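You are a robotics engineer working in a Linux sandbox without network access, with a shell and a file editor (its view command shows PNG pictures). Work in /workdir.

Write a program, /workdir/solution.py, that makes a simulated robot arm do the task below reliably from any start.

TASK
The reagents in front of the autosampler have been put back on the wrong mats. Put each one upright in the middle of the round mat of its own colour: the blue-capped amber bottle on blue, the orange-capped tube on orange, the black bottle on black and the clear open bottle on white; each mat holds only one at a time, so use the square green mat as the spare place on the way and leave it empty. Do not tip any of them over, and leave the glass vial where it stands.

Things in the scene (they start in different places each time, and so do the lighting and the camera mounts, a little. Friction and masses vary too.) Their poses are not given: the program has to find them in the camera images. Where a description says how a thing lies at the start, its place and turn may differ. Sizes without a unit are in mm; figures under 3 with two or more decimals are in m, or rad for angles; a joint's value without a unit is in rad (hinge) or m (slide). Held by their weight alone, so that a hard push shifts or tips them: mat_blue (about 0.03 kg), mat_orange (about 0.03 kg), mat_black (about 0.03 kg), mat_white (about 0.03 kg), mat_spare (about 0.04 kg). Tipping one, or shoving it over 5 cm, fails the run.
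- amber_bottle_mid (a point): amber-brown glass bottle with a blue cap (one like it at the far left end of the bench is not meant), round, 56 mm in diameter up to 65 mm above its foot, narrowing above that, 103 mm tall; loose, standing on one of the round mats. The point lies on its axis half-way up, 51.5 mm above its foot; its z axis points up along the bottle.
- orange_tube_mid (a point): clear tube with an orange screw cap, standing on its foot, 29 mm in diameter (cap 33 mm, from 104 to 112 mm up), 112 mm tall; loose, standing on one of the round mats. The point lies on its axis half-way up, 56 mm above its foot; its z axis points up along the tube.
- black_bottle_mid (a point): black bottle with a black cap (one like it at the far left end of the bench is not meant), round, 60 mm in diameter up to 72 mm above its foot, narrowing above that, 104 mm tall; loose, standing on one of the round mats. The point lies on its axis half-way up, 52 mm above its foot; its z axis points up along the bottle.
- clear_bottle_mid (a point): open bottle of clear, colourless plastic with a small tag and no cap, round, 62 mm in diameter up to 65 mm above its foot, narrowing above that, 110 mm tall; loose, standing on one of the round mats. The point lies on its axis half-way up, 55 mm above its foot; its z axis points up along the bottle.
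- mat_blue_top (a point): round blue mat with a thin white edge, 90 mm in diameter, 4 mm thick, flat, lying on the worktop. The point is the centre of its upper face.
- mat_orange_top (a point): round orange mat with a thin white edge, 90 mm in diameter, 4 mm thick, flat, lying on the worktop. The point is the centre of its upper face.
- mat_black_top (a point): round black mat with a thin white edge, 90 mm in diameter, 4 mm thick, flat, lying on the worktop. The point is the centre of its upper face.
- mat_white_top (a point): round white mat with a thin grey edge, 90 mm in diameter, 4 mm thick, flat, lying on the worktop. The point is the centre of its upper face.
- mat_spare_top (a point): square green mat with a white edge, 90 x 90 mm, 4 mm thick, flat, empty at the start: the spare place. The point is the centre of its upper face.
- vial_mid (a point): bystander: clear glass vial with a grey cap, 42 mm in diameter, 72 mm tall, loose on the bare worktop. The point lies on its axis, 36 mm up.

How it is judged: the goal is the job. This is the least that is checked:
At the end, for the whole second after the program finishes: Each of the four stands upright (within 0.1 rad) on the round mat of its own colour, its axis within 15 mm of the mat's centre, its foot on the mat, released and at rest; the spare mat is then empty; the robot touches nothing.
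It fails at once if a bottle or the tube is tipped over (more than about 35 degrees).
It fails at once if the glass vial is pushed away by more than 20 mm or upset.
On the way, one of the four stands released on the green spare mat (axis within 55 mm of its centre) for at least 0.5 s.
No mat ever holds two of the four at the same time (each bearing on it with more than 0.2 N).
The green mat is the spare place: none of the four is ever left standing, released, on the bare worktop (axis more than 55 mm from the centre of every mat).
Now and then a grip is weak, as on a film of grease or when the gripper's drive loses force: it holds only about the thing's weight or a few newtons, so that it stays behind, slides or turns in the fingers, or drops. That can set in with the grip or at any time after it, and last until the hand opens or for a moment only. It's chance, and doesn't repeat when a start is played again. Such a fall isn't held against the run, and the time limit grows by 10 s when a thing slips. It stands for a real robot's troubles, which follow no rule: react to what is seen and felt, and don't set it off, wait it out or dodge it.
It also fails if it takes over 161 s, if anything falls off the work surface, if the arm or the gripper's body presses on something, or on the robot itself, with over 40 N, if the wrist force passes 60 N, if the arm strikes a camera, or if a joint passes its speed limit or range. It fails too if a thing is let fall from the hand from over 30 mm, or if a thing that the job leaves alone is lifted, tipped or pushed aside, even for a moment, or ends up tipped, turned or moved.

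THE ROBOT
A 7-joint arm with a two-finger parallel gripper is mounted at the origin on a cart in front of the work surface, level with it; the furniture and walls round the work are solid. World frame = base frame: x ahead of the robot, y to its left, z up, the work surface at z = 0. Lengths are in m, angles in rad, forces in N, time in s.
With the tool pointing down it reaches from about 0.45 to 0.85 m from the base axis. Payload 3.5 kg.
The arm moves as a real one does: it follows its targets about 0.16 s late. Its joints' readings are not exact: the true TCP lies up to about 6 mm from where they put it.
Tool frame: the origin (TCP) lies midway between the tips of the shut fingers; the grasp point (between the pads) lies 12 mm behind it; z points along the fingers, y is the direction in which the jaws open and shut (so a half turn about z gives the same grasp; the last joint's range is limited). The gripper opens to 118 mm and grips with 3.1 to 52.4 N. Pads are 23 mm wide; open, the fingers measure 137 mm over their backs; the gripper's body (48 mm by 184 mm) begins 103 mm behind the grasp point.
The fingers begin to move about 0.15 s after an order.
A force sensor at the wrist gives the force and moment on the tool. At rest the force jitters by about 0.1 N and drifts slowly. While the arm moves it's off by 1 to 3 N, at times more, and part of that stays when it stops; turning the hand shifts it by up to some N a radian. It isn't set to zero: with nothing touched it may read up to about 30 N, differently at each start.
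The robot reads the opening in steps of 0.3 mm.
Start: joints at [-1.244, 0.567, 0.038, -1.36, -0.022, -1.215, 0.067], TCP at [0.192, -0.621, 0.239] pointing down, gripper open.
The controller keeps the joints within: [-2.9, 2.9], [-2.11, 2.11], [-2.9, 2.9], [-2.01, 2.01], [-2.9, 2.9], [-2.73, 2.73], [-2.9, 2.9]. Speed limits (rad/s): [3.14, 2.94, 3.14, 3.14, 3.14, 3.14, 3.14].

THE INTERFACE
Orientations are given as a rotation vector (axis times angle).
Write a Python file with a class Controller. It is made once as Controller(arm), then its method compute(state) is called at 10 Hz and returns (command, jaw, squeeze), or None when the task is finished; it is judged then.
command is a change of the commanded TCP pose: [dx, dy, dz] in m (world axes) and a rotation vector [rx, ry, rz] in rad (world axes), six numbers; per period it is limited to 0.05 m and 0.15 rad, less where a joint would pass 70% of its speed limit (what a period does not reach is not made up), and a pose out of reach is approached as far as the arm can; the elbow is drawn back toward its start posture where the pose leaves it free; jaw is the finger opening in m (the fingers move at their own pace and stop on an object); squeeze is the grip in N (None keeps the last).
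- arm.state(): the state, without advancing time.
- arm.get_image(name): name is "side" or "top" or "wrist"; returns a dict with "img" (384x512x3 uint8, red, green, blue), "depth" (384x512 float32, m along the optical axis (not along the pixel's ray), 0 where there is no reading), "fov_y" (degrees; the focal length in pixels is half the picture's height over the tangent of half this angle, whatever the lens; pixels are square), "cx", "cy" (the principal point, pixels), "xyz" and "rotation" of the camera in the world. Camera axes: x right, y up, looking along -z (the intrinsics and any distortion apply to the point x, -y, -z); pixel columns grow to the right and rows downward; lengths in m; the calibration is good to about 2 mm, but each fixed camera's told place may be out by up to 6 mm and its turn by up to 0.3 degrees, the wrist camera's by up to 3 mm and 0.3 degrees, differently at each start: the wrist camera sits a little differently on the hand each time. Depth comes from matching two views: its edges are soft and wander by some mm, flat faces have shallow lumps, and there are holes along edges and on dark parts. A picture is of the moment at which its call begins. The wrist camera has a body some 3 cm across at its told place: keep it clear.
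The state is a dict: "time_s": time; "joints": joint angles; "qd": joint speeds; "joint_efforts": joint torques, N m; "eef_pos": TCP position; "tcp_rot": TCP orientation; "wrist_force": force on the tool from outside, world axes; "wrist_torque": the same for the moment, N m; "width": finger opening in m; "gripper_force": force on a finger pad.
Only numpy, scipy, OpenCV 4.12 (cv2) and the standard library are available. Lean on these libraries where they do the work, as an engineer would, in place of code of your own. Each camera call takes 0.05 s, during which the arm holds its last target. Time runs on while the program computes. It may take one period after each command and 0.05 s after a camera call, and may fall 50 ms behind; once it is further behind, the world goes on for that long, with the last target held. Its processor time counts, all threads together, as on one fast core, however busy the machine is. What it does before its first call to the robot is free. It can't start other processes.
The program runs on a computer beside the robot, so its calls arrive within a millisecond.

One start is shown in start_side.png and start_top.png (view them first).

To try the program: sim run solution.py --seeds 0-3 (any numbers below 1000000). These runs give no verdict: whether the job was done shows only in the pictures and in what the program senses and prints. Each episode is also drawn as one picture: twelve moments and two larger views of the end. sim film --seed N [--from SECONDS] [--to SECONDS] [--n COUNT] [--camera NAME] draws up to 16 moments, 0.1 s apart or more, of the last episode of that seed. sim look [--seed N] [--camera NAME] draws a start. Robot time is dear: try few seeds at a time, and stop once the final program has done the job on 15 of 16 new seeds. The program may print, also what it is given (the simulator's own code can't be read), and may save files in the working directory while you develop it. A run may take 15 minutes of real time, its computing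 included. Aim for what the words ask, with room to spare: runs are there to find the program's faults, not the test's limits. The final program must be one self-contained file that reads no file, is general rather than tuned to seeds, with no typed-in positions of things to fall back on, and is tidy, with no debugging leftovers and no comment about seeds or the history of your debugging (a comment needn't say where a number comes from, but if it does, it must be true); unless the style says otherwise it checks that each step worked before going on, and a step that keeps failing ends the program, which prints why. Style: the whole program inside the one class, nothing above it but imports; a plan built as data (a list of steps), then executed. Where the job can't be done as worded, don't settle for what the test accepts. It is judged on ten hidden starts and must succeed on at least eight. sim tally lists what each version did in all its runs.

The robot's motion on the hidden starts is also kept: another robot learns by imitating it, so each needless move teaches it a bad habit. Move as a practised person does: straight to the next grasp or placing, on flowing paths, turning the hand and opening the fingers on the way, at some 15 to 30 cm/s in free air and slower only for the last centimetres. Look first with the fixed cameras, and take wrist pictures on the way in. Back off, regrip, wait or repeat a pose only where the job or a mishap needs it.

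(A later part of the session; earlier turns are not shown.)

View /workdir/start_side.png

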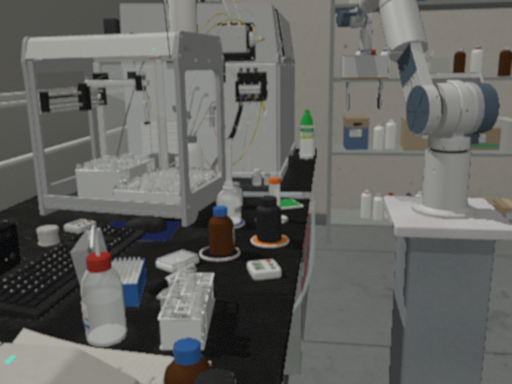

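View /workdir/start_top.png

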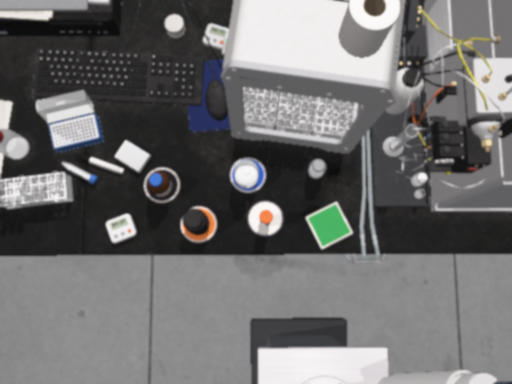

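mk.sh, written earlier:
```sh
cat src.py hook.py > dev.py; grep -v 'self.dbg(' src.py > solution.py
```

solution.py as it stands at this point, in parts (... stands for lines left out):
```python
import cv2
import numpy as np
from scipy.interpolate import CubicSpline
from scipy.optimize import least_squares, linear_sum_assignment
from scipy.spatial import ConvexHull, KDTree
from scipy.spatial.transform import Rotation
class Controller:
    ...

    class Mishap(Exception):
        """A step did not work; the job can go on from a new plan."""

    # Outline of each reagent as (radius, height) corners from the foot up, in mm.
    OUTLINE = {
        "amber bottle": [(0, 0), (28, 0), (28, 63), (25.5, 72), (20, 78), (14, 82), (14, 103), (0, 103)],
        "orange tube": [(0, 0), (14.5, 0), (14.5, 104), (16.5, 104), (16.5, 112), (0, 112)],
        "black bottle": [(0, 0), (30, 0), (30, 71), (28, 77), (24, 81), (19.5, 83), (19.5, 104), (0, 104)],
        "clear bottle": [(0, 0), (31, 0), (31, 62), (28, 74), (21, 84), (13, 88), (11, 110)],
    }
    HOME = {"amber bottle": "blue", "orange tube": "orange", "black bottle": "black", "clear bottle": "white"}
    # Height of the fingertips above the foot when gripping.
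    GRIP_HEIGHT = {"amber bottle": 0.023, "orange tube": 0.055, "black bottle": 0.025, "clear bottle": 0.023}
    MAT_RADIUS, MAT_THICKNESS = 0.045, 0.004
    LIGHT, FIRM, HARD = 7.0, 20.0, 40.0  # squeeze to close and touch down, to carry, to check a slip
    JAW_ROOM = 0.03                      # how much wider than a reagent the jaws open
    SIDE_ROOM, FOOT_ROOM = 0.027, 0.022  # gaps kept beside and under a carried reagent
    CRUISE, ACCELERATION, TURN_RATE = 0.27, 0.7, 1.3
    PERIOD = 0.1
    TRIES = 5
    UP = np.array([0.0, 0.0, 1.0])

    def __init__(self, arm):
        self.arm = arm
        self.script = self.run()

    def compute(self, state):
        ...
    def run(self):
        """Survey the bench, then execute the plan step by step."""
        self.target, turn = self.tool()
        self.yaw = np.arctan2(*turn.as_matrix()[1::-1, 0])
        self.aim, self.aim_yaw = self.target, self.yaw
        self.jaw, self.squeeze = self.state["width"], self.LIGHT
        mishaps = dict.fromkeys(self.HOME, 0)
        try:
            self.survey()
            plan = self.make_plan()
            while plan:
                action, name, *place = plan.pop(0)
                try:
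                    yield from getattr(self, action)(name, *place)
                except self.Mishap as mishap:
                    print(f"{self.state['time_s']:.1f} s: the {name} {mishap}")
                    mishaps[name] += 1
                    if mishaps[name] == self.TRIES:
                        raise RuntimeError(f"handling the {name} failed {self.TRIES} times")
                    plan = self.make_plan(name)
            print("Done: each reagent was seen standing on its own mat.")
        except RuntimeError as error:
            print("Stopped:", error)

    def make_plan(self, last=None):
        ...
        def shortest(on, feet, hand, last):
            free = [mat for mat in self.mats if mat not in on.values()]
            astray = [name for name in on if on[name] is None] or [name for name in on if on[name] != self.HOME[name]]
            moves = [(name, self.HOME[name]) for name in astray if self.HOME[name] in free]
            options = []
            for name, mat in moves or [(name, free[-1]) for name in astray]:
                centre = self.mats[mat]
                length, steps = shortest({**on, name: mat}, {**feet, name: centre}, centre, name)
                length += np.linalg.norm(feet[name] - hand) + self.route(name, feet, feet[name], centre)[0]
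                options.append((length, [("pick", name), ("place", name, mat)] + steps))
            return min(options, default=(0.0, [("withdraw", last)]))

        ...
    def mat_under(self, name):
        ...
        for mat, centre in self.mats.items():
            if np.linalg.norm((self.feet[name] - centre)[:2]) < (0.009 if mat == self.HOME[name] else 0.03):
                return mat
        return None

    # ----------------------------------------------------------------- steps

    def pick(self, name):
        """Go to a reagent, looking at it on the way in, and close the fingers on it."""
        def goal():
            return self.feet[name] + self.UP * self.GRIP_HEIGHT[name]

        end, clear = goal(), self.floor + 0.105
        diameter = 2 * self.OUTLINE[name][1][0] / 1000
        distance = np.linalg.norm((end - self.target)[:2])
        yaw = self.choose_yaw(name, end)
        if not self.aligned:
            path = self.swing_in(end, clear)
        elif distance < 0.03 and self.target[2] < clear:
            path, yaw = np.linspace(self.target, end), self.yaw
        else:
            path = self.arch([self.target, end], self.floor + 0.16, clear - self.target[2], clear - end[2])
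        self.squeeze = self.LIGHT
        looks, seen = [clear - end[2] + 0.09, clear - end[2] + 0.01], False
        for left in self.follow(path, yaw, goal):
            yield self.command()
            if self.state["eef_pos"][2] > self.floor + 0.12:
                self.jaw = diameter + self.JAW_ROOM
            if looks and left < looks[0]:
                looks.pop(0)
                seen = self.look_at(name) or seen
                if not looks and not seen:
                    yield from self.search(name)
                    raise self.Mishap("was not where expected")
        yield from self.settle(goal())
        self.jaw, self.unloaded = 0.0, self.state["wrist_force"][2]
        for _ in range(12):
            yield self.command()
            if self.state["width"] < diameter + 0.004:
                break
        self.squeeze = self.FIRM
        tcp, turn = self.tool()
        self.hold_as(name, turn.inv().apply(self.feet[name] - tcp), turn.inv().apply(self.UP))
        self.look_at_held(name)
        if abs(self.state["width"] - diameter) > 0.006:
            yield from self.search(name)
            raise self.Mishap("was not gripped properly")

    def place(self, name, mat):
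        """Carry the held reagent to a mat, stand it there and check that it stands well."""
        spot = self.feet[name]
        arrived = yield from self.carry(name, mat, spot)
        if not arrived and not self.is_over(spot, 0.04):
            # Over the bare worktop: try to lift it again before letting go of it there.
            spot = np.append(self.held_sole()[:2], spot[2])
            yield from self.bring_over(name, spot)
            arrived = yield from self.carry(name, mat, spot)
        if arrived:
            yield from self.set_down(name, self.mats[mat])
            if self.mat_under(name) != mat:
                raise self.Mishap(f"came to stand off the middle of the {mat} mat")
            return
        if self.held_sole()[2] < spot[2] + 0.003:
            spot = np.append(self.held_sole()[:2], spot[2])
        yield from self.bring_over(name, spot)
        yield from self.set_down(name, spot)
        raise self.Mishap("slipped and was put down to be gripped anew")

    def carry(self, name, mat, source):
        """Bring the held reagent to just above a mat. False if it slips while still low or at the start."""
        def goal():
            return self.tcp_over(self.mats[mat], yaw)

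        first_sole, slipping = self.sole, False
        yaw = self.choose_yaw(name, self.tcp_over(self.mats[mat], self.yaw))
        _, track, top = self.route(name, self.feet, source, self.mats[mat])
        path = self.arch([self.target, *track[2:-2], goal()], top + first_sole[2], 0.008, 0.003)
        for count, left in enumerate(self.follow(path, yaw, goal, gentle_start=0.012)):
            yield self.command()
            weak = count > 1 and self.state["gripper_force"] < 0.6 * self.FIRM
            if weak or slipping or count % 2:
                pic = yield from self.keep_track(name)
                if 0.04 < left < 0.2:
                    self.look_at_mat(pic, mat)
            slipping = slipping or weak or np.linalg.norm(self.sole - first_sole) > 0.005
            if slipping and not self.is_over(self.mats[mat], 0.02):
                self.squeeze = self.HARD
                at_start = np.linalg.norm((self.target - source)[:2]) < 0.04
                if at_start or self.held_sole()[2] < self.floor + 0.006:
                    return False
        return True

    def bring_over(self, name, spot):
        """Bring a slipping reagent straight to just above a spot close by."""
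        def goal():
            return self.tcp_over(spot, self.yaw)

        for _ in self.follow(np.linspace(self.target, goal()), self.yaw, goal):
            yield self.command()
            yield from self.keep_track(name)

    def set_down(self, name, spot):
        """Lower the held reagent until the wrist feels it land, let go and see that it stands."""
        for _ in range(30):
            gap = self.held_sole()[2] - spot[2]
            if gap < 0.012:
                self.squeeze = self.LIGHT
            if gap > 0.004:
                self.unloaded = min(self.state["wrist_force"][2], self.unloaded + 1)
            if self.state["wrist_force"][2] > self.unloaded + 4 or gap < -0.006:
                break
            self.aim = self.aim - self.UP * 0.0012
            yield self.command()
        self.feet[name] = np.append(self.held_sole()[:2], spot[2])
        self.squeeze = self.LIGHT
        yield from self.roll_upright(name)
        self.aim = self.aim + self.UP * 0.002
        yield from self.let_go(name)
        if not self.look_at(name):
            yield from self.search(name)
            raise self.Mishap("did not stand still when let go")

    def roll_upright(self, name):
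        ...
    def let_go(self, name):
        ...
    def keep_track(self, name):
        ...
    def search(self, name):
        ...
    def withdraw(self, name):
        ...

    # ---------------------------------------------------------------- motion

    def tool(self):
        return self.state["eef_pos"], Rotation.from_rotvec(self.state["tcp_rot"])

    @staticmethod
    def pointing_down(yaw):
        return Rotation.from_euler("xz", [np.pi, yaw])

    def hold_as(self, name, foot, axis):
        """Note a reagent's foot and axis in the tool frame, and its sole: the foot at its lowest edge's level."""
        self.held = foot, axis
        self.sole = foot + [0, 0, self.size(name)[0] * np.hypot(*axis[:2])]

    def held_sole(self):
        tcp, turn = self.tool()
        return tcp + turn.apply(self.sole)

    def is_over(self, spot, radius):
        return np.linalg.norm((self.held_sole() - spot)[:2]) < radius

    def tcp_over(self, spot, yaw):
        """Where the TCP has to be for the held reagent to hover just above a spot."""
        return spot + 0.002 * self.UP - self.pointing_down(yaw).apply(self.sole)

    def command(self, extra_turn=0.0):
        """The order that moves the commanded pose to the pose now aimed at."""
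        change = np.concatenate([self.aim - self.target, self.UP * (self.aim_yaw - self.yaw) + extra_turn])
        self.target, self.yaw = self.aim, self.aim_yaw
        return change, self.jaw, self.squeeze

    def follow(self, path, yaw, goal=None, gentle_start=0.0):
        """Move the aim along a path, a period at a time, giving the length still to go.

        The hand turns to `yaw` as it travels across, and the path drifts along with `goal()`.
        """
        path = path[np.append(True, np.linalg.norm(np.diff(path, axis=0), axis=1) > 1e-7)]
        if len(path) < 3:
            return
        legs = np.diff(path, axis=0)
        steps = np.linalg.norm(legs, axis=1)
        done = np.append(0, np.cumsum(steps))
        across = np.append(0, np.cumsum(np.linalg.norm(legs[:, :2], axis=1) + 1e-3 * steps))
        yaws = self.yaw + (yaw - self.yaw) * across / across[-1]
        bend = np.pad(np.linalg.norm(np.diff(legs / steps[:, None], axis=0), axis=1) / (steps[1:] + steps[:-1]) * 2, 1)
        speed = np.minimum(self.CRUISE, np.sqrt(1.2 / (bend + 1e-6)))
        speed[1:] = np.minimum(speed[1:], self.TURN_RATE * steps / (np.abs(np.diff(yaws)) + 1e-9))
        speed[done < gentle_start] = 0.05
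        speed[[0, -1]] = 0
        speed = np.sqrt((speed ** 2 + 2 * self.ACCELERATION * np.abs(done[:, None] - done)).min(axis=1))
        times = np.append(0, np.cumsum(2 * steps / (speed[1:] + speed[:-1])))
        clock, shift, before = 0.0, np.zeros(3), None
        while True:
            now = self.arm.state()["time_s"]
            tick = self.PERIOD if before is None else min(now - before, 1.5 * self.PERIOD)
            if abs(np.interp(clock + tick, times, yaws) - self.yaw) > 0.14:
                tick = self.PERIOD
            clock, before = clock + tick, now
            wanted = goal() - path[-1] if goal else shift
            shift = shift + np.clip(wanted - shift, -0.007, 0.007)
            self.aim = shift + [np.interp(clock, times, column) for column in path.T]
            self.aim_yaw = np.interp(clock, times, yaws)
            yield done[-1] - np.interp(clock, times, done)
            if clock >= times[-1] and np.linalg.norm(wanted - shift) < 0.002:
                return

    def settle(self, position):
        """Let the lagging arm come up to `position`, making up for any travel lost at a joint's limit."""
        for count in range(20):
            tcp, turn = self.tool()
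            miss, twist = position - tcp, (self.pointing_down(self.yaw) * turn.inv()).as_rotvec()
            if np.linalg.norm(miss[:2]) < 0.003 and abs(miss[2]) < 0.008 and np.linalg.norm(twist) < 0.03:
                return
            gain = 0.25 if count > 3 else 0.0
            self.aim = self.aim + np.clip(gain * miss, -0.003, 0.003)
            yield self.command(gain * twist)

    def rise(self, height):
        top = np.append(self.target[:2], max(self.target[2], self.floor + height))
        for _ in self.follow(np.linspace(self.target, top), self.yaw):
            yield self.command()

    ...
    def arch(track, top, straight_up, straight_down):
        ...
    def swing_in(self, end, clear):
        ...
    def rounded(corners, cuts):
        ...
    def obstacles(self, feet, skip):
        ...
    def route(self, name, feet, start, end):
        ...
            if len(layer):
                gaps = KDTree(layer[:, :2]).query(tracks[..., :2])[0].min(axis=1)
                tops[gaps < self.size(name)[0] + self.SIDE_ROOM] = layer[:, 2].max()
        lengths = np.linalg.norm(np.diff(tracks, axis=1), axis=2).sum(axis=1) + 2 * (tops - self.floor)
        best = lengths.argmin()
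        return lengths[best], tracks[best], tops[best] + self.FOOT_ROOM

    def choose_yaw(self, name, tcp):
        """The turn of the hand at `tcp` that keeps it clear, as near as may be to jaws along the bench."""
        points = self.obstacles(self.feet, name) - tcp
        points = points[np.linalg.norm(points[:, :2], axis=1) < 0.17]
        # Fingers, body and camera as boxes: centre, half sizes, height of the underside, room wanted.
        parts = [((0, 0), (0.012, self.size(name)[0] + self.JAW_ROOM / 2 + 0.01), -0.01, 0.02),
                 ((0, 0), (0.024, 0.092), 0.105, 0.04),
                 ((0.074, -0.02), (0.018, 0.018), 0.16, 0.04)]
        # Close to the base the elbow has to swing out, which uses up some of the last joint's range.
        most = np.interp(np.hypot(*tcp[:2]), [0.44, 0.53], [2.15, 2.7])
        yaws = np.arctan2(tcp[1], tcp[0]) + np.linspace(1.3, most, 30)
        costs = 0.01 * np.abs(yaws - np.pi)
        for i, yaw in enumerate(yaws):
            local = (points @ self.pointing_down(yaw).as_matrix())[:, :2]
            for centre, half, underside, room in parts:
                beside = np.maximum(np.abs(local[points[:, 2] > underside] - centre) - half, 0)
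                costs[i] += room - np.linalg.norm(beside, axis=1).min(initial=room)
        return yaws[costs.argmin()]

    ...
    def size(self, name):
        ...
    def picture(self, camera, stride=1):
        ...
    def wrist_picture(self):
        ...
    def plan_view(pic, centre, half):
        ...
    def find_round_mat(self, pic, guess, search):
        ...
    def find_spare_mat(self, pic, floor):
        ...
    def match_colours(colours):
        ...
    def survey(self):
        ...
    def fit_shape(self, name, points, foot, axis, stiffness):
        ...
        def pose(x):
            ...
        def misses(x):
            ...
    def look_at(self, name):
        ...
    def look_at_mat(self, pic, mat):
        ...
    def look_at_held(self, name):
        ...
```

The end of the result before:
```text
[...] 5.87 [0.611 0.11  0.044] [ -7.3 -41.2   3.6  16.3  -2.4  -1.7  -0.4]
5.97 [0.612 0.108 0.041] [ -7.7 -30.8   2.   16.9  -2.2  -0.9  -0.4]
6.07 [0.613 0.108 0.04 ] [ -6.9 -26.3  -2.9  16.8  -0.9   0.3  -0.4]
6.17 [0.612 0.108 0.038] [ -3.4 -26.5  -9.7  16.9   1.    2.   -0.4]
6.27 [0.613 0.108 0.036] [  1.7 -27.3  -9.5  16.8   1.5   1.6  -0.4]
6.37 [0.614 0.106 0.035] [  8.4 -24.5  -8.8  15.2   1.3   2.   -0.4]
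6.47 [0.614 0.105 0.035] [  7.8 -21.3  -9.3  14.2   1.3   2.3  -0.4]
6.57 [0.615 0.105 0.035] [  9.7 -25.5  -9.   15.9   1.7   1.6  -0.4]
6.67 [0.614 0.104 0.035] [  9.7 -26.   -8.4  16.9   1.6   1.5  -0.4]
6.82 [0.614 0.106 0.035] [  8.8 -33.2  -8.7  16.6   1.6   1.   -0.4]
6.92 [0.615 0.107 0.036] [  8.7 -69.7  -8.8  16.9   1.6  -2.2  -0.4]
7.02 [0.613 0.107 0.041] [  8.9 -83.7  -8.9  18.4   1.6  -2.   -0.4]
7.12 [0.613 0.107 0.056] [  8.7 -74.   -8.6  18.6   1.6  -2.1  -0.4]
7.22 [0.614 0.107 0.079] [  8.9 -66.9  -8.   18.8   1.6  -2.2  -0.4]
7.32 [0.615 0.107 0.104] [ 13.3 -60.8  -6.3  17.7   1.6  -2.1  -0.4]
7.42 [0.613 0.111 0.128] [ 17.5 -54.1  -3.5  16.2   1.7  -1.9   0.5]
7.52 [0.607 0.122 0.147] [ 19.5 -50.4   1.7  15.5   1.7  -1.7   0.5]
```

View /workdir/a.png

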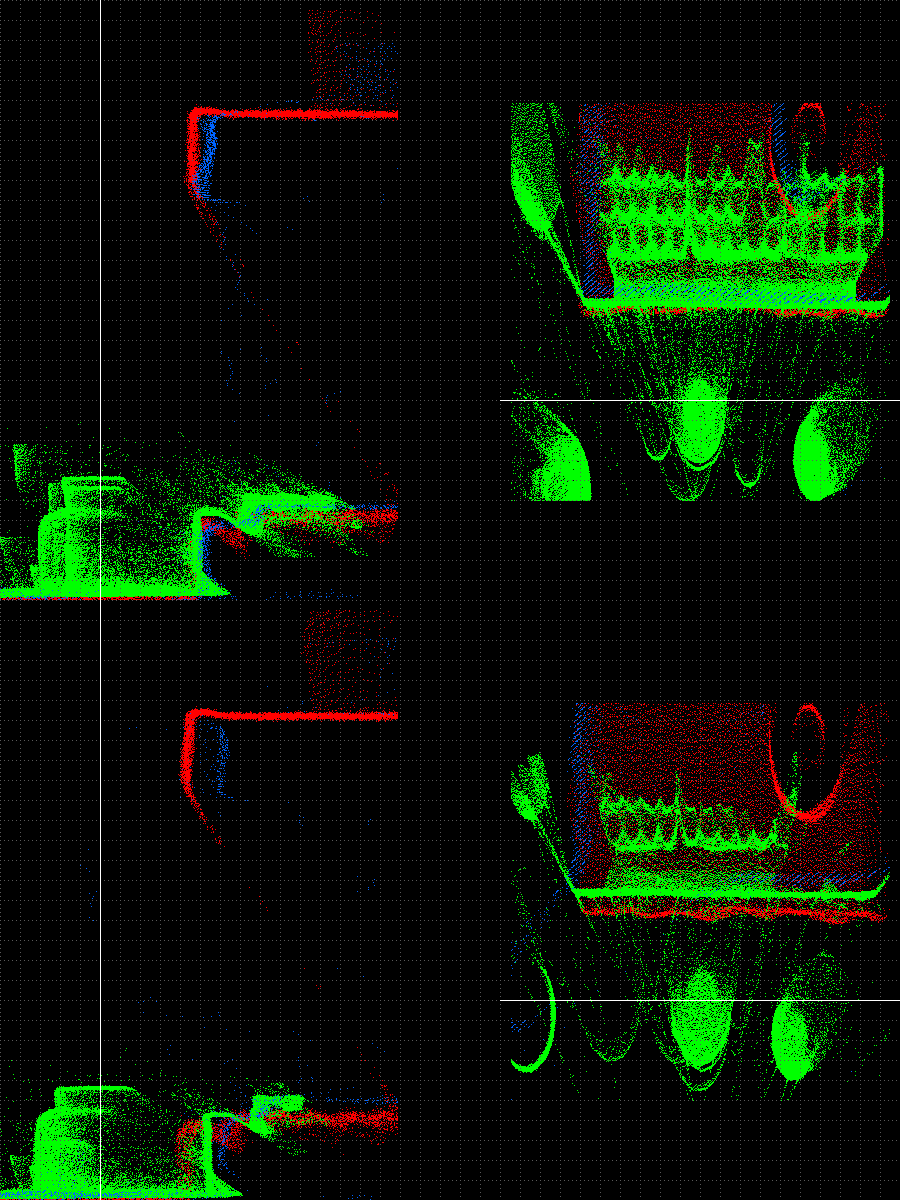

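```bash
cd /workdir; python3 - <<'E'
s=open('src.py').read()
def rep(a,b,n=1):
    global s
    assert s.count(a)==n,(a,s.count(a))
    s=s.replace(a,b)
def between(a,b,new):
    global s
    i=s.index(a);j=s.index(b,i);s=s[:i]+new+s[j:]
rep('''        self.yaw = np.arctan2(*turn.as_matrix()[1::-1, 0])
        self.aim, self.aim_yaw = self.target, self.yaw
''','''        self.angles = np.array([np.arctan2(*turn.as_matrix()[1::-1, 0]), 0.0])
        self.aim, self.aim_angles = self.target, self.angles
''')
rep('[("pick", name), ("place"','[("pick", name, mat), ("place"')
rep('''    def pick(self, name):
        """Go to a reagent, looking at it on the way in, and close the fingers on it."""''','''    def pick(self, name, mat):
        """Go to a reagent, looking at it on the way in, and grip it in a way that also suits its next mat."""''')
rep('''        yaw = self.choose_yaw(name, end)
''','''        angles = self.choose_angles(name, end, self.lean_for([end, self.mats[mat]]))
''')
rep('path, yaw = np.linspace(self.target, end), self.yaw','path, angles = np.linspace(self.target, end), self.angles')
rep('self.follow(path, yaw, goal','self.follow(path, angles, goal',2)
rep('self.tcp_over(self.mats[mat], yaw)','self.tcp_over(self.mats[mat], angles)')
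rep('yaw = self.choose_yaw(name, self.tcp_over(self.mats[mat], self.yaw))','angles = self.choose_angles(name, self.tcp_over(self.mats[mat], self.angles), self.angles[1])')
rep('self.tcp_over(spot, self.yaw)','self.tcp_over(spot, self.angles)')
rep('goal()), self.yaw, goal','goal()), self.angles, goal')
rep('top), self.yaw)','top), self.angles)')
rep('''    def pointing_down(yaw):
        return Rotation.from_euler("xz", [np.pi, yaw])''','''    def hand_turn(angles):
        """Orientation of the downward hand for `angles`: its yaw, and its lean toward the camera's side."""
        return Rotation.from_euler("xyz", [np.pi, angles[1], angles[0]])''')
rep('''        self.sole = foot + [0, 0, self.size(name)[0] * np.hypot(*axis[:2])]''','''        up = self.tool()[1].inv().apply(self.UP)
        self.sole = foot - up * self.size(name)[0] * np.linalg.norm(np.cross(axis, up))''')
rep('def tcp_over(self, spot, yaw)','def tcp_over(self, spot, angles)')
rep('self.pointing_down(yaw).apply','self.hand_turn(angles).apply')
rep('''        change = np.concatenate([self.aim - self.target, self.UP * (self.aim_yaw - self.yaw) + extra_turn])
        self.target, self.yaw = self.aim, self.aim_yaw
''','''        turn = self.hand_turn(self.aim_angles) * self.hand_turn(self.angles).inv()
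        change = np.concatenate([self.aim - self.target, turn.as_rotvec() + extra_turn])
        self.target, self.angles = self.aim, self.aim_angles
''')
rep('def follow(self, path, yaw,','def follow(self, path, angles,')
rep('turns to `yaw`','turns to `angles`')
rep('''        yaws = self.yaw + (yaw - self.yaw) * across / across[-1]
''','''        turns = self.angles + np.outer(across / across[-1], angles - self.angles)
        yaws = turns[:, 0]
''')
rep('yaws) - self.yaw) > 0.14','yaws) - self.angles[0]) > 0.14')
rep('self.aim_yaw = np.interp(clock, times, yaws)','self.aim_angles = np.array([np.interp(clock, times, column) for column in turns.T])')
rep('self.pointing_down(self.yaw)','self.hand_turn(self.angles)')
rep('''    def choose_yaw(self, name, tcp):
        """The turn of the hand at `tcp` that keeps it clear, as near as may be to jaws along the bench."""''','''    def lean_for(self, places):
        """How far the hand must lean back for the wrist to keep 6 cm from tall things at these places."""
        tall = self.fixed[self.fixed[:, 2] > self.floor + 0.3, :2]
        gap = min(np.linalg.norm(tall - place[:2], axis=1).min(initial=1.0) for place in places)
        return np.clip((0.06 - gap) / self.WRIST_TO_TCP, 0, 0.08)

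    def choose_angles(self, name, tcp, lean):
        """Hand angles at `tcp` that keep it clear, as near as may be to jaws along the bench."""''')
rep('np.interp(np.hypot(*tcp[:2]), [0.44, 0.53], [2.15, 2.7])','np.interp(np.hypot(*tcp[:2]) - lean * self.WRIST_TO_TCP, [0.42, 0.44, 0.53], [1.6, 2.15, 2.7])')
rep('self.pointing_down(yaw).as_matrix','self.hand_turn((yaw, 0)).as_matrix')
rep("        return yaws[costs.argmin()]","        return np.array([yaws[costs.argmin()], lean])")
rep("self.dbg('yaw', tcp,","self.dbg('yaw', tcp, lean,")
rep("    PERIOD = 0.1\n","    WRIST_TO_TCP = 0.34\n    PERIOD = 0.1\n")
open('src.py','w').write(s)
E
sh mk.sh; python3 -c "
from solution import *
print(Controller.hand_turn((3.14,.08)).apply([[0,0,-.34],[1,0,0]]))"
cat > inj.py <<'E'

Logged=Controller
class Controller(Logged):
    """faults made by overriding the program's own orders: carry 1 stays behind, 2 turned in the grip, then let slip on a low mid-way carry, and last from height"""
    n=0;fault=None;done=();pit=0.;want=0.
    def pick(s,name,mat):
        s.n+=1
        if s.n in(3,) or (name=='orange tube' and s.n>3 and 'tt' not in s.done):
            s.want=.35 if name!='orange tube' else .3
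            if name=='orange tube': s.done+=('tt',)
            s.dbg('INJ turn')
        yield from super().pick(name,mat)
        s.want=0.
        if s.n==1: s.fault=(name,s.state['width']);s.dbg('INJ behind')
    def settle(s,p):
        if s.pit:
            for _ in range(3): yield s.command()
        else: yield from super().settle(p)
    def carry(s,name,mat,src):
        g=super().carry(name,mat,src)
        while True:
            try: c=next(g)
            except StopIteration as e: return e.value
            z=s.held_sole()[2]-s.floor
            mid=min(np.linalg.norm((s.held_sole()-p)[:2]) for p in(src,s.mats[mat]))>.04
            if s.n>3 and 'low' not in s.done and mid and z<.04 and not s.fault and name!='orange tube':
                s.done+=('low',);s.fault=(name,s.state['width']);s.dbg('INJ low')
            yield c
    def compute(s,st):
        r=super().compute(st)
        if r is None: return r
        c,j,q=r
        if s.fault:
            if j>.02: s.fault=None
            else: j=s.fault[1]+.0015
        st0=s.hand_turn(s.angles).apply([0,1,0])
        ok=s.want or st['eef_pos'][2]-s.floor>.045+(.03 if st['width']<.04 else 0)
        d=np.clip(s.want-s.pit,-.06,.06) if ok else 0
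        if s.want and st['eef_pos'][2]-s.floor<.12 and s.pit==0: d=0
        if d or s.pit:
            a=getattr(s,'a0',s.angles)
            c=np.r_[c[:3],(s.hand_turn(s.angles+[0,s.pit+d])*s.hand_turn(a+[0,s.pit]).inv()).as_rotvec()];s.pit+=d
            if abs(s.pit)<1e-9: s.pit=0.
        s.a0=s.angles
        return c,j,q
E
cat dev.py inj.py > fault.py; mkdir -p old; mv logs/* old/; sim run fault.py --seeds 10 & sim run dev.py --seeds 14; wait
```

```text
[[-2.71709615e-02  4.32739659e-05  3.38912580e-01]
 [-9.96800442e-01  1.58755914e-03 -7.99146940e-02]]
seed 10: ran (34.05 s, 0.15 s of it while the program computed)
  peaks (forces smoothed over 0.04 s; joint_speed as a share of its limit): {'wrist_N': 15.03, 'joint_speed': 0.34}
  printed:
    id 18555
    7.0 s: the amber bottle slipped and was put down to be gripped anew
    Done: each reagent was seen standing on its own mat.
seed 14: ran (36.47 s, 0.07 s of it while the program computed)
  peaks (forces smoothed over 0.04 s; joint_speed as a share of its limit): {'wrist_N': 13.89, 'joint_speed': 0.31}
  printed:
    id 35268
    Done: each reagent was seen standing on its own mat.
seed 10 drawn, picture: /workdir/pics/film_42_10.png
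1 run
seed 14 drawn, picture: /workdir/pics/film_41_14.png
1 run
```

```bash
cd /workdir; grep -v ' mat ' logs/18555.txt | cut -c1-120; grep yaw logs/35268.txt; python3 an.py
```

```text
0.00 pick amber bottle green
0.00 yaw [0.5356 0.103  0.023 ] 0.0000 2.8901 0.0000
3.60 look amber bottle [ 0.0045 -0.0049  0.0057] 0.0011 [-0.0026  0.0068  1.    ] 0.9279 637
3.85 look amber bottle [0.0005 0.     0.0011] 0.0010 [-0.0042  0.0029  1.    ] 0.9515 802
4.90 held amber bottle [-0.0024 -0.0024  0.0221] [ 0.0209  0.0031 -0.9998] 0.9786 2616 0.0548 6.9979
4.90 grip 0.0548 6.9979 [-0.0014 -0.0005  0.0006]
4.90 INJ behind
4.90 place amber bottle green
4.90 yaw [0.4687 0.2324 0.0296] 0.0000 3.1187 0.0000
5.15 held amber bottle [-0.002  -0.0025  0.0231] [ 0.024   0.0137 -0.9996] 0.9841 2637 0.0557 0.1013
5.30 held amber bottle [-0.0026 -0.0027  0.0268] [ 0.0247  0.0149 -0.9996] 0.9890 2550 0.0562 0.0000
5.30 SLIP True [ 0.0015 -0.0029  0.0007] 0.1552
5.45 held amber bottle [-0.0043 -0.0053  0.0348] [ 0.0016  0.0616 -0.9981] 0.9771 2357 0.0562 0.4466
5.60 held amber bottle [-0.0039 -0.0046  0.0366] [ 0.0093  0.0391 -0.9992] 0.9895 2278 0.0562 0.2192
5.75 held amber bottle [-0.0029 -0.0039  0.0377] [ 0.0162  0.0232 -0.9996] 0.9891 2202 0.0562 0.0559
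6.70 land -0.0071 0.4710
7.00 look amber bottle [0.0006 0.0018 0.0014] 0.0010 [-0.0088  0.0066  0.9999] 0.9946 2602
7.00 pick amber bottle green
7.00 yaw [0.5408 0.0984 0.0283] 0.0000 2.8799 0.0000
7.15 look amber bottle [ 0.0005 -0.0004  0.001 ] 0.0010 [-0.0087  0.0075  0.9999] 0.9946 2587
7.30 look amber bottle [ 0.0006 -0.0003  0.0011] 0.0011 [-0.0102  0.0072  0.9999] 0.9869 2661
7.75 held amber bottle [-0.001  -0.0027  0.0227] [ 0.0191  0.0084 -0.9998] 0.9920 2628 0.0548 6.9995
7.75 grip 0.0548 6.9995 [ 0.     -0.0002  0.0008]
7.75 place amber bottle green
7.75 yaw [0.4701 0.2324 0.0306] 0.0000 3.1249 0.0000
8.00 held amber bottle [-0.0006 -0.0028  0.0232] [ 0.0114  0.0043 -0.9999] 0.9865 2597 0.0545 20.0028
8.25 held amber bottle [-0.0018 -0.0023  0.0276] [ 0.0174  0.0006 -0.9998] 0.9887 2478 0.0545 19.9964
8.50 held amber bottle [-0.0016 -0.002   0.0276] [ 0.013  -0.0056 -0.9999] 0.9831 2474 0.0545 19.9963
8.75 held amber bottle [-0.002  -0.0021  0.0277] [ 0.0186 -0.0021 -0.9998] 0.9859 2476 0.0545 19.9959
8.75 SLIP False [-0.0445  0.0848  0.0236] 0.0209
8.90 held amber bottle [-0.0018 -0.0025  0.0276] [ 0.0159  0.0052 -0.9999] 0.9802 2473 0.0542 39.9968
8.90 SLIP False [-0.0597  0.1141  0.0208] 0.0031
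9.05 held amber bottle [-0.0018 -0.0021  0.0277] [ 0.0172 -0.003  -0.9998] 0.9831 2483 0.0542 39.9973
9.05 SLIP False [-0.0671  0.1288  0.0117] 0.0000
9.50 land 0.0000 16.3499
9.80 look amber bottle [-0.0006 -0.0001  0.001 ] 0.0008 [-0.0086  0.0018  1.    ] 0.9817 2669
9.80 pick black bottle black
9.80 INJ turn
9.80 yaw [0.584  0.3571 0.0304] 0.0000 3.2488 0.0076
10.95 look black bottle [-0.0046  0.0044  0.0015] 0.0006 [-0.0114 -0.0141  0.9998] 0.9597 892
11.20 look black bottle [0.0011 0.001  0.0007] 0.0003 [-0.0183 -0.0164  0.9997] 0.9792 1151
12.45 held black bottle [ 0.0072 -0.0012  0.0236] [-0.317  -0.0194 -0.9482] 0.9972 2802 0.0588 6.9725
12.45 grip 0.0588 6.9725 [-0.0007 -0.0008  0.0005]
12.45 place black bottle black
12.45 yaw [0.5414 0.0995 0.0333] 0.0000 2.8817 0.0000
12.70 held black bottle [ 0.0073 -0.0012  0.0236] [-0.3173 -0.0186 -0.9481] 0.9975 2787 0.0585 19.9145
12.95 held black bottle [ 0.0088 -0.0017  0.0268] [-0.3201 -0.0017 -0.9474] 0.9972 2901 0.0582 19.9973
13.20 held black bottle [ 0.0087 -0.0021  0.0268] [-0.3201  0.0013 -0.9474] 0.9972 2899 0.0582 19.9928
13.45 held black bottle [ 0.0087 -0.0021  0.027 ] [-0.3175  0.0016 -0.9483] 0.9891 2931 0.0582 19.9924
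13.70 held black bottle [ 0.0088 -0.0017  0.0269] [-0.3203 -0.002  -0.9473] 0.9890 2907 0.0582 19.9921
13.70 SLIP False [-0.0184 -0.0887  0.142 ] 0.2436
13.85 held black bottle [ 0.0087 -0.0018  0.0268] [-0.3201 -0.0035 -0.9474] 0.9919 2972 0.0582 39.9904
13.85 SLIP False [-0.0259 -0.1278  0.1419] 0.2031
14.00 held black bottle [ 0.0086 -0.0019  0.0267] [-0.3199 -0.001  -0.9474] 0.9947 3032 0.0582 39.9911
14.00 SLIP False [-0.0314 -0.1622  0.1444] 0.1629
14.15 held black bottle [ 0.0087 -0.0019  0.0269] [-0.3189 -0.0005 -0.9478] 0.9974 3035 0.0582 39.9914
14.15 SLIP False [-0.0389 -0.1987  0.1449] 0.1247
14.30 held black bottle [ 0.0085 -0.0019  0.0268] [-0.3168  0.0009 -0.9485] 0.9921 3052 0.0582 39.9913
14.30 SLIP False [-0.043  -0.2315  0.1302] 0.0842
14.45 held black bottle [ 0.0087 -0.0021  0.0269] [-0.3195  0.0026 -0.9476] 0.9974 3026 0.0582 39.9910
14.45 SLIP False [-0.043  -0.2498  0.0986] 0.0442
14.60 held black bottle [ 0.0085 -0.0017  0.0268] [-0.317  -0.0021 -0.9484] 1.0000 3045 0.0582 39.9908
14.60 SLIP False [-0.043  -0.2597  0.0599] 0.0150
14.75 held black bottle [ 0.0086 -0.0017  0.027 ] [-0.3172 -0.0017 -0.9483] 0.9948 3054 0.0582 39.9907
14.75 SLIP False [-0.0424 -0.2649  0.0295] 0.0011
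14.90 held black bottle [ 0.0087 -0.0019  0.0269] [-0.3183  0.002  -0.948 ] 0.9974 3037 0.0582 39.9904
14.90 SLIP False [-0.0429 -0.2656  0.0118] 0.0000
15.55 land -0.0021 14.3679
16.85 look black bottle [ 0.0001  0.0004 -0.0007] 0.0008 [-0.0215 -0.0053  0.9998] 0.9846 3108
16.85 pick orange tube orange
16.85 INJ turn
16.85 yaw [0.6004 0.2269 0.0602] 0.0000 3.0613 0.0000
17.90 look orange tube [0.0012 0.0023 0.0016] 0.0013 [-0.0121  0.0008  0.9999] 0.9409 439
18.25 look orange tube [0.0004 0.0007 0.0015] 0.0008 [-0.0075 -0.0045  1.    ] 0.9834 721
19.30 held orange tube [ 0.0158 -0.002   0.0523] [-0.2838 -0.0002 -0.9589] 0.9842 1265 0.0284 6.2276
19.30 grip 0.0284 6.2276 [-0.0002 -0.0004  0.0008]
19.30 place orange tube orange
19.30 yaw [0.6009 0.3678 0.0608] 0.0000 3.1527 0.0000
19.55 held orange tube [ 0.0159 -0.0018  0.0522] [-0.2857 -0.007  -0.9583] 0.9808 1245 0.0281 18.7838
19.80 held orange tube [ 0.0158 -0.0017  0.0522] [-0.2857 -0.0048 -0.9583] 0.9905 1266 0.0281 18.7735
20.05 held orange tube [ 0.016  -0.002   0.0522] [-0.2879  0.0015 -0.9577] 0.9779 1266 0.0281 18.7755
20.30 held orange tube [ 0.0157 -0.002   0.0522] [-0.2843 -0.0016 -0.9587] 0.9904 1253 0.0281 18.7755
20.55 held orange tube [ 0.0158 -0.002   0.0523] [-0.2862  0.0015 -0.9582] 0.9841 1257 0.0281 18.7800
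21.20 land 0.0005 9.2689
22.50 look orange tube [-0.0008  0.0002  0.0025] 0.0024 [0.1016 0.0012 0.9948] 0.9876 1609
22.50 pick clear bottle white
22.50 yaw [0.4641 0.3474 0.0294] 0.0000 3.3426 0.0044
23.35 look clear bottle [-0.0002  0.0044 -0.001 ] 0.0000 [-0.0024  0.      1.    ] 0.8239 954
23.70 look clear bottle [0.0003 0.0015 0.0004] -0.0001 [-0.0085 -0.0049  1.    ] 0.8685 981
24.65 held clear bottle [-0.0005 -0.0023  0.0243] [ 0.0226 -0.0024 -0.9997] 0.9595 2959 0.0611 6.9983
24.65 grip 0.0611 6.9983 [0.0004 0.0002 0.002 ]
24.65 place clear bottle white
24.65 yaw [0.5995 0.217  0.033 ] 0.0000 3.0473 0.0000
24.90 held clear bottle [-0.0006 -0.0026  0.0243] [ 0.0236  0.0008 -0.9997] 0.9383 2979 0.0608 19.9986
25.15 held clear bottle [-0.0004 -0.0025  0.0244] [ 0.0217  0.0005 -0.9998] 0.9543 2969 0.0608 19.9981
25.40 held clear bottle [-0.0006 -0.0026  0.0243] [ 0.0233  0.0007 -0.9997] 0.9459 2953 0.0608 19.9972
25.65 held clear bottle [-0.0007 -0.0024  0.0245] [ 0.0244 -0.0018 -0.9997] 0.9537 2936 0.0608 19.9973
25.90 held clear bottle [-0.0006 -0.0024  0.0243] [ 0.0232  0.0004 -0.9997] 0.9591 2930 0.0608 19.9971
26.15 held clear bottle [-0.0008 -0.0025  0.0243] [ 0.0255 -0.0004 -0.9997] 0.9486 2959 0.0608 19.9978
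26.80 land -0.0000 15.2376
27.10 look clear bottle [-0.0008  0.0001  0.0011] 0.0009 [-0.0162 -0.0006  0.9999] 0.9596 3162
27.10 pick amber bottle blue
27.10 yaw [0.4699 0.2298 0.029 ] 0.0000 3.1122 0.0000
28.05 look amber bottle [ 0.0007 -0.0017 -0.0009] 0.0003 [-0.0019  0.0039  1.    ] 0.9395 842
28.40 look amber bottle [0.0005 0.0013 0.001 ] 0.0005 [-0.0044  0.0004  1.    ] 0.9628 807
29.45 held amber bottle [ 0.0005 -0.002   0.0235] [ 0.0124 -0.0019 -0.9999] 0.9868 2641 0.0548 6.9987
29.45 grip 0.0548 6.9987 [0.0004 0.0003 0.0015]
29.45 place amber bottle blue
29.45 yaw [0.4607 0.3544 0.0311] 0.0000 3.1626 0.0000
29.70 held amber bottle [ 0.0003 -0.0024  0.0236] [ 0.0169  0.0033 -0.9999] 0.9840 2612 0.0545 19.9905
29.95 held amber bottle [ 0.0002 -0.0024  0.0236] [ 0.0193  0.0022 -0.9998] 0.9839 2611 0.0545 19.9893
30.20 held amber bottle [ 0.0003 -0.0022  0.0236] [ 0.017  -0.0014 -0.9999] 0.9918 2574 0.0545 19.9886
30.45 held amber bottle [ 0.0002 -0.0023  0.0236] [ 0.0197  0.0029 -0.9998] 0.9892 2598 0.0545 19.9889
30.70 held amber bottle [ 0.0003 -0.0026  0.0237] [ 0.0179  0.0044 -0.9998] 0.9892 2603 0.0545 19.9887
31.25 land 0.0005 16.7615
31.55 look amber bottle [-0.0006  0.0003  0.0012] 0.0005 [-0.0096 -0.0005  1.    ] 0.9858 2807
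31.55 withdraw amber bottle
32.60 look amber bottle [0.0009 0.0001 0.0001] 0.0000 [-0.0058  0.0051  1.    ] 0.9794 776
0.00 yaw [0.4808 0.0656 0.027 ] 0.0233 2.5137 0.0000
4.52 yaw [0.6185 0.1186 0.0359] 0.0233 2.8895 0.0229
6.62 yaw [0.4925 0.4084 0.0339] 0.0000 3.1993 0.0000
9.57 yaw [0.4852 0.0664 0.0394] 0.0000 2.5900 0.0000
12.62 yaw [0.6177 0.1183 0.0311] 0.0200 2.8892 0.0222
14.97 yaw [0.4891 0.4164 0.0358] 0.0200 3.1640 0.0000
17.92 yaw [0.5928 0.265  0.064 ] 0.0233 3.1203 0.0000
20.37 yaw [0.6196 0.1188 0.0674] 0.0233 2.8894 0.0241
22.47 yaw [ 0.4926 -0.0509  0.0319] 0.0000 2.3848 0.0000
24.92 yaw [0.5958 0.2673 0.0365] 0.0000 3.1218 0.0000
28.92 yaw [0.6185 0.1172 0.0638] 0.0222 2.8872 0.0230
31.37 yaw [ 0.4935 -0.0566  0.0663] 0.0222 2.3365 0.0000
logs/18555.pkl sampler 0.048 instr 0.059 q7 -2.73 q4 -1.989 q3 -0.20 ['blue hidden', 'orange 3/1', 'black 3/0', 'white 5/3']
logs/35268.pkl sampler 0.010 instr 0.059 q7 -2.67 q4 -2.001 q3 -0.23 ['blue 6/0', 'orange hidden', 'black 5/0', 'white 6/5']
```

```bash
cd /workdir; python3 - <<'E'
s=open('src.py').read()
def rep(a,b,n=1):
    global s
    assert s.count(a)==n,(a,s.count(a))
    s=s.replace(a,b)
rep("yield from self.set_down(name, spot)","yield from self.set_down(name, spot, feel=0.0)")
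rep('''    def set_down(self, name, spot):
        """Lower the held reagent until the wrist feels it land, let go and see that it stands."""''','''    def set_down(self, name, spot, feel=0.006):
        """Lower the held reagent until it is felt to land (at most `feel` too far), let go, see that it stands."""''')
rep("gap < -0.006","gap < -feel")
open('src.py','w').write(s)
E
sh mk.sh; for f in old/*.txt; do awk '/ grip /{z0=z} / held /{gsub(/[\[\]]/," "); z=$7} / land /{printf "%.1f ",(z-z0)*1000}' $f; echo; done
cat > inj.py <<'E'

Logged=Controller
class Controller(Logged):
    """faults made by overriding the program's own jaw order"""
    fault=None;n=0;left=0
    def carry(s,name,mat,src):
        g=super().carry(name,mat,src);fresh=s.mat_under(name) and np.allclose(src,s.feet[name])
        far=lambda p:np.linalg.norm((s.held_sole()-p)[:2])
        while True:
            try: c=next(g)
            except StopIteration as e: return e.value
            z=s.held_sole()[2]-s.floor
            if fresh and far(src)>.02 and far(s.mats[mat])>.08 and s.n<len(KINDS) and s.__dict__.get('last')!=(name,mat):
                k=KINDS[s.n]
                if (z>.1 if k=='high' else s.target[2]-s.floor<.075 and name!='orange tube'):
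                    s.n+=1;s.last=(name,mat);s.fault=s.state['width'];s.left=2 if k=='moment' else 999;s.dbg('INJ',k);print('inject',k,name,s.state['time_s'])
            yield c
    def compute(s,st):
        r=super().compute(st)
        if r is None: return r
        c,j,q=r
        if s.fault:
            s.left-=1
            if j>.02 or s.left<0: s.fault=None
            else: j=s.fault+.003
        return c,j,q
E
(cat dev.py inj.py; echo "KINDS=['low','moment','low']") > fault.py; (cat dev.py inj.py; echo "KINDS=['high']") > fault2.py; rm logs/*; sim run fault.py --seeds 10 & sim run fault2.py --seeds 13; wait; grep -v ' mat ' logs/*.txt | grep -A28 INJ | cut -c16-130
```

```text
0.0 0.0 0.1 0.1 0.2 
0.3 -0.1 0.0 0.2 0.0 -0.1 
0.0 0.1 0.2 0.1 0.2 
0.1 0.1 0.1 -0.1 0.9 0.1 
0.1 0.1 0.0 -0.1 0.2 0.1 
0.2 0.0 0.5 0.1 0.1 0.1 
0.2 0.1 0.1 2.8 0.1 
0.0 0.0 0.0 0.0 0.2 0.0 
seed 13: ran (8.0 s)
  peaks (forces smoothed over 0.04 s; joint_speed as a share of its limit): {'wrist_N': 10.35, 'joint_speed': 0.35}
  printed:
    id 14180
    inject high amber bottle 5.15
    Stopped: the amber bottle is not seen standing anywhere near; it has probably fallen over
seed 13 drawn, picture: /workdir/pics/film_44_13.png
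1 run
seed 10: stopped at 21.63 s: the force at the wrist passed 60 N (21.63 s, 0.07 s of it while the program computed)
  peaks (forces smoothed over 0.04 s; joint_speed as a share of its limit): {'wrist_N': 60.05, 'joint_speed': 0.29}
  printed:
    id 18555
    inject low amber bottle 5.5667
    7.8 s: the amber bottle slipped and was put down to be gripped anew
    inject moment clear bottle 21.0667
seed 10 drawn, picture: /workdir/pics/film_43_10.png
1 run
5.15 INJ high
5.40 held amber bottle [0.0006 0.0019 0.0332] [ 0.0127 -0.0237 -0.9996] 0.9897 2331 0.0562 0.1766
5.40 SLIP True [0.0352 0.069  0.1452] 0.3816
0.00 pick amber bottle green
0.00 yaw [0.5356 0.103  0.023 ] 0.0000 2.8901 0.0000
3.52 look amber bottle [ 0.0044 -0.0049  0.0057] 0.0011 [-0.0013  0.0059  1.    ] 0.9371 636
3.77 look amber bottle [ 0.0005 -0.0001  0.0011] 0.0009 [-0.0057  0.0044  1.    ] 0.9628 806
4.82 held amber bottle [-0.0022 -0.0022  0.0222] [ 0.0156 -0.001  -0.9999] 0.9893 2606 0.0548 6.9979
4.82 grip 0.0548 6.9979 [-0.0014 -0.0005  0.0006]
4.82 place amber bottle green
4.82 yaw [0.4689 0.2321 0.0295] 0.0000 3.1184 0.0000
5.07 held amber bottle [-0.0022 -0.0024  0.0222] [ 0.0177  0.0007 -0.9998] 0.9973 2576 0.0545 20.0025
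5.32 held amber bottle [-0.0025 -0.0022  0.0221] [ 0.021  -0.0008 -0.9998] 0.9838 2591 0.0545 20.0031
5.57 held amber bottle [-0.0023 -0.0023  0.0222] [ 0.0193  0.0013 -0.9998] 0.9837 2581 0.0545 20.0026
5.57 INJ low
5.82 held amber bottle [-0.0025 -0.0023  0.0305] [ 0.0186 -0.0048 -0.9998] 0.9738 2404 0.0565 0.0000
5.82 SLIP True [-0.0432  0.0894  0.015 ] 0.0199
5.97 held amber bottle [-0.0139 -0.0035  0.0426] [ 0.003   0.031  -0.9995] 0.9718 2129 0.0574 0.0000
5.97 SLIP True [-0.0466  0.1175  0.0008] 0.0027
6.12 held amber bottle [-0.022  -0.0065  0.0397] [ 0.0149  0.019  -0.9997] 0.9899 1973 0.0577 0.1532
6.27 held amber bottle [-0.0238 -0.0058  0.0374] [ 0.0167  0.0158 -0.9997] 0.9899 1976 0.0577 0.0000
6.42 held amber bottle [-0.0237 -0.003   0.0374] [ 0.0146  0.0109 -0.9998] 0.9854 2057 0.0577 0.0000
6.42 yaw [0.4469 0.233  0.0448] 0.0000 3.0217 0.0000
6.67 held amber bottle [-0.0241  0.0025  0.0399] [ 0.0066 -0.0108 -0.9999] 0.9943 2086 0.0577 0.1961
6.67 SLIP False [0.0008 0.0067 0.0014] 0.0946
6.82 held amber bottle [-0.0262  0.0035  0.0449] [ 0.0167 -0.0072 -0.9998] 0.9910 2001 0.0577 0.1368
6.97 held amber bottle [-0.0264  0.0038  0.0453] [ 0.0129 -0.0073 -0.9999] 0.9881 2014 0.0577 0.1290
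7.52 land -0.0008 1.4318
7.82 look amber bottle [-0.0005 -0.0004  0.0015] 0.0010 [-0.0118  0.0047  0.9999] 0.9884 2065
7.82 pick black bottle black
7.82 yaw [0.584  0.3571 0.0304] 0.0000 3.2488 0.0076
8.87 look black bottle [-0.0044  0.0041  0.0013] 0.0007 [-0.0094 -0.0144  0.9999] 0.9348 643
9.22 look black bottle [0.0004 0.     0.0004] 0.0004 [-0.007  -0.0121  0.9999] 0.9820 999
10.27 held black bottle [ 0.     -0.0011  0.0258] [ 0.0262 -0.0199 -0.9995] 0.9868 3018 0.0591 6.9901
10.27 grip 0.0591 6.9901 [ 0.0008 -0.0003  0.0016]
10.27 place black bottle black
10.27 yaw [0.5339 0.0976 0.0348] 0.0000 2.8808 0.0000
10.52 held black bottle [-0.0002 -0.0013  0.0257] [ 0.0271 -0.0189 -0.9995] 0.9973 2967 0.0588 19.9201
10.77 held black bottle [ 0.     -0.0012  0.0258] [ 0.0244 -0.0199 -0.9995] 0.9867 3016 0.0588 19.8978
11.02 held black bottle [-0.0003 -0.0015  0.0258] [ 0.0307 -0.0133 -0.9994] 0.9839 2979 0.0588 19.8972
11.27 held black bottle [-0.0002 -0.001   0.0258] [ 0.0283 -0.0208 -0.9994] 0.9866 2989 0.0588 19.8981
11.52 held black bottle [-0.0002 -0.0015  0.0257] [ 0.0286 -0.017  -0.9994] 0.9894 3007 0.0588 19.8975
11.77 held black bottle [-0.0003 -0.0014  0.0258] [ 0.0292 -0.0182 -0.9994] 0.9974 3037 0.0588 19.8968

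21.07 INJ moment
```

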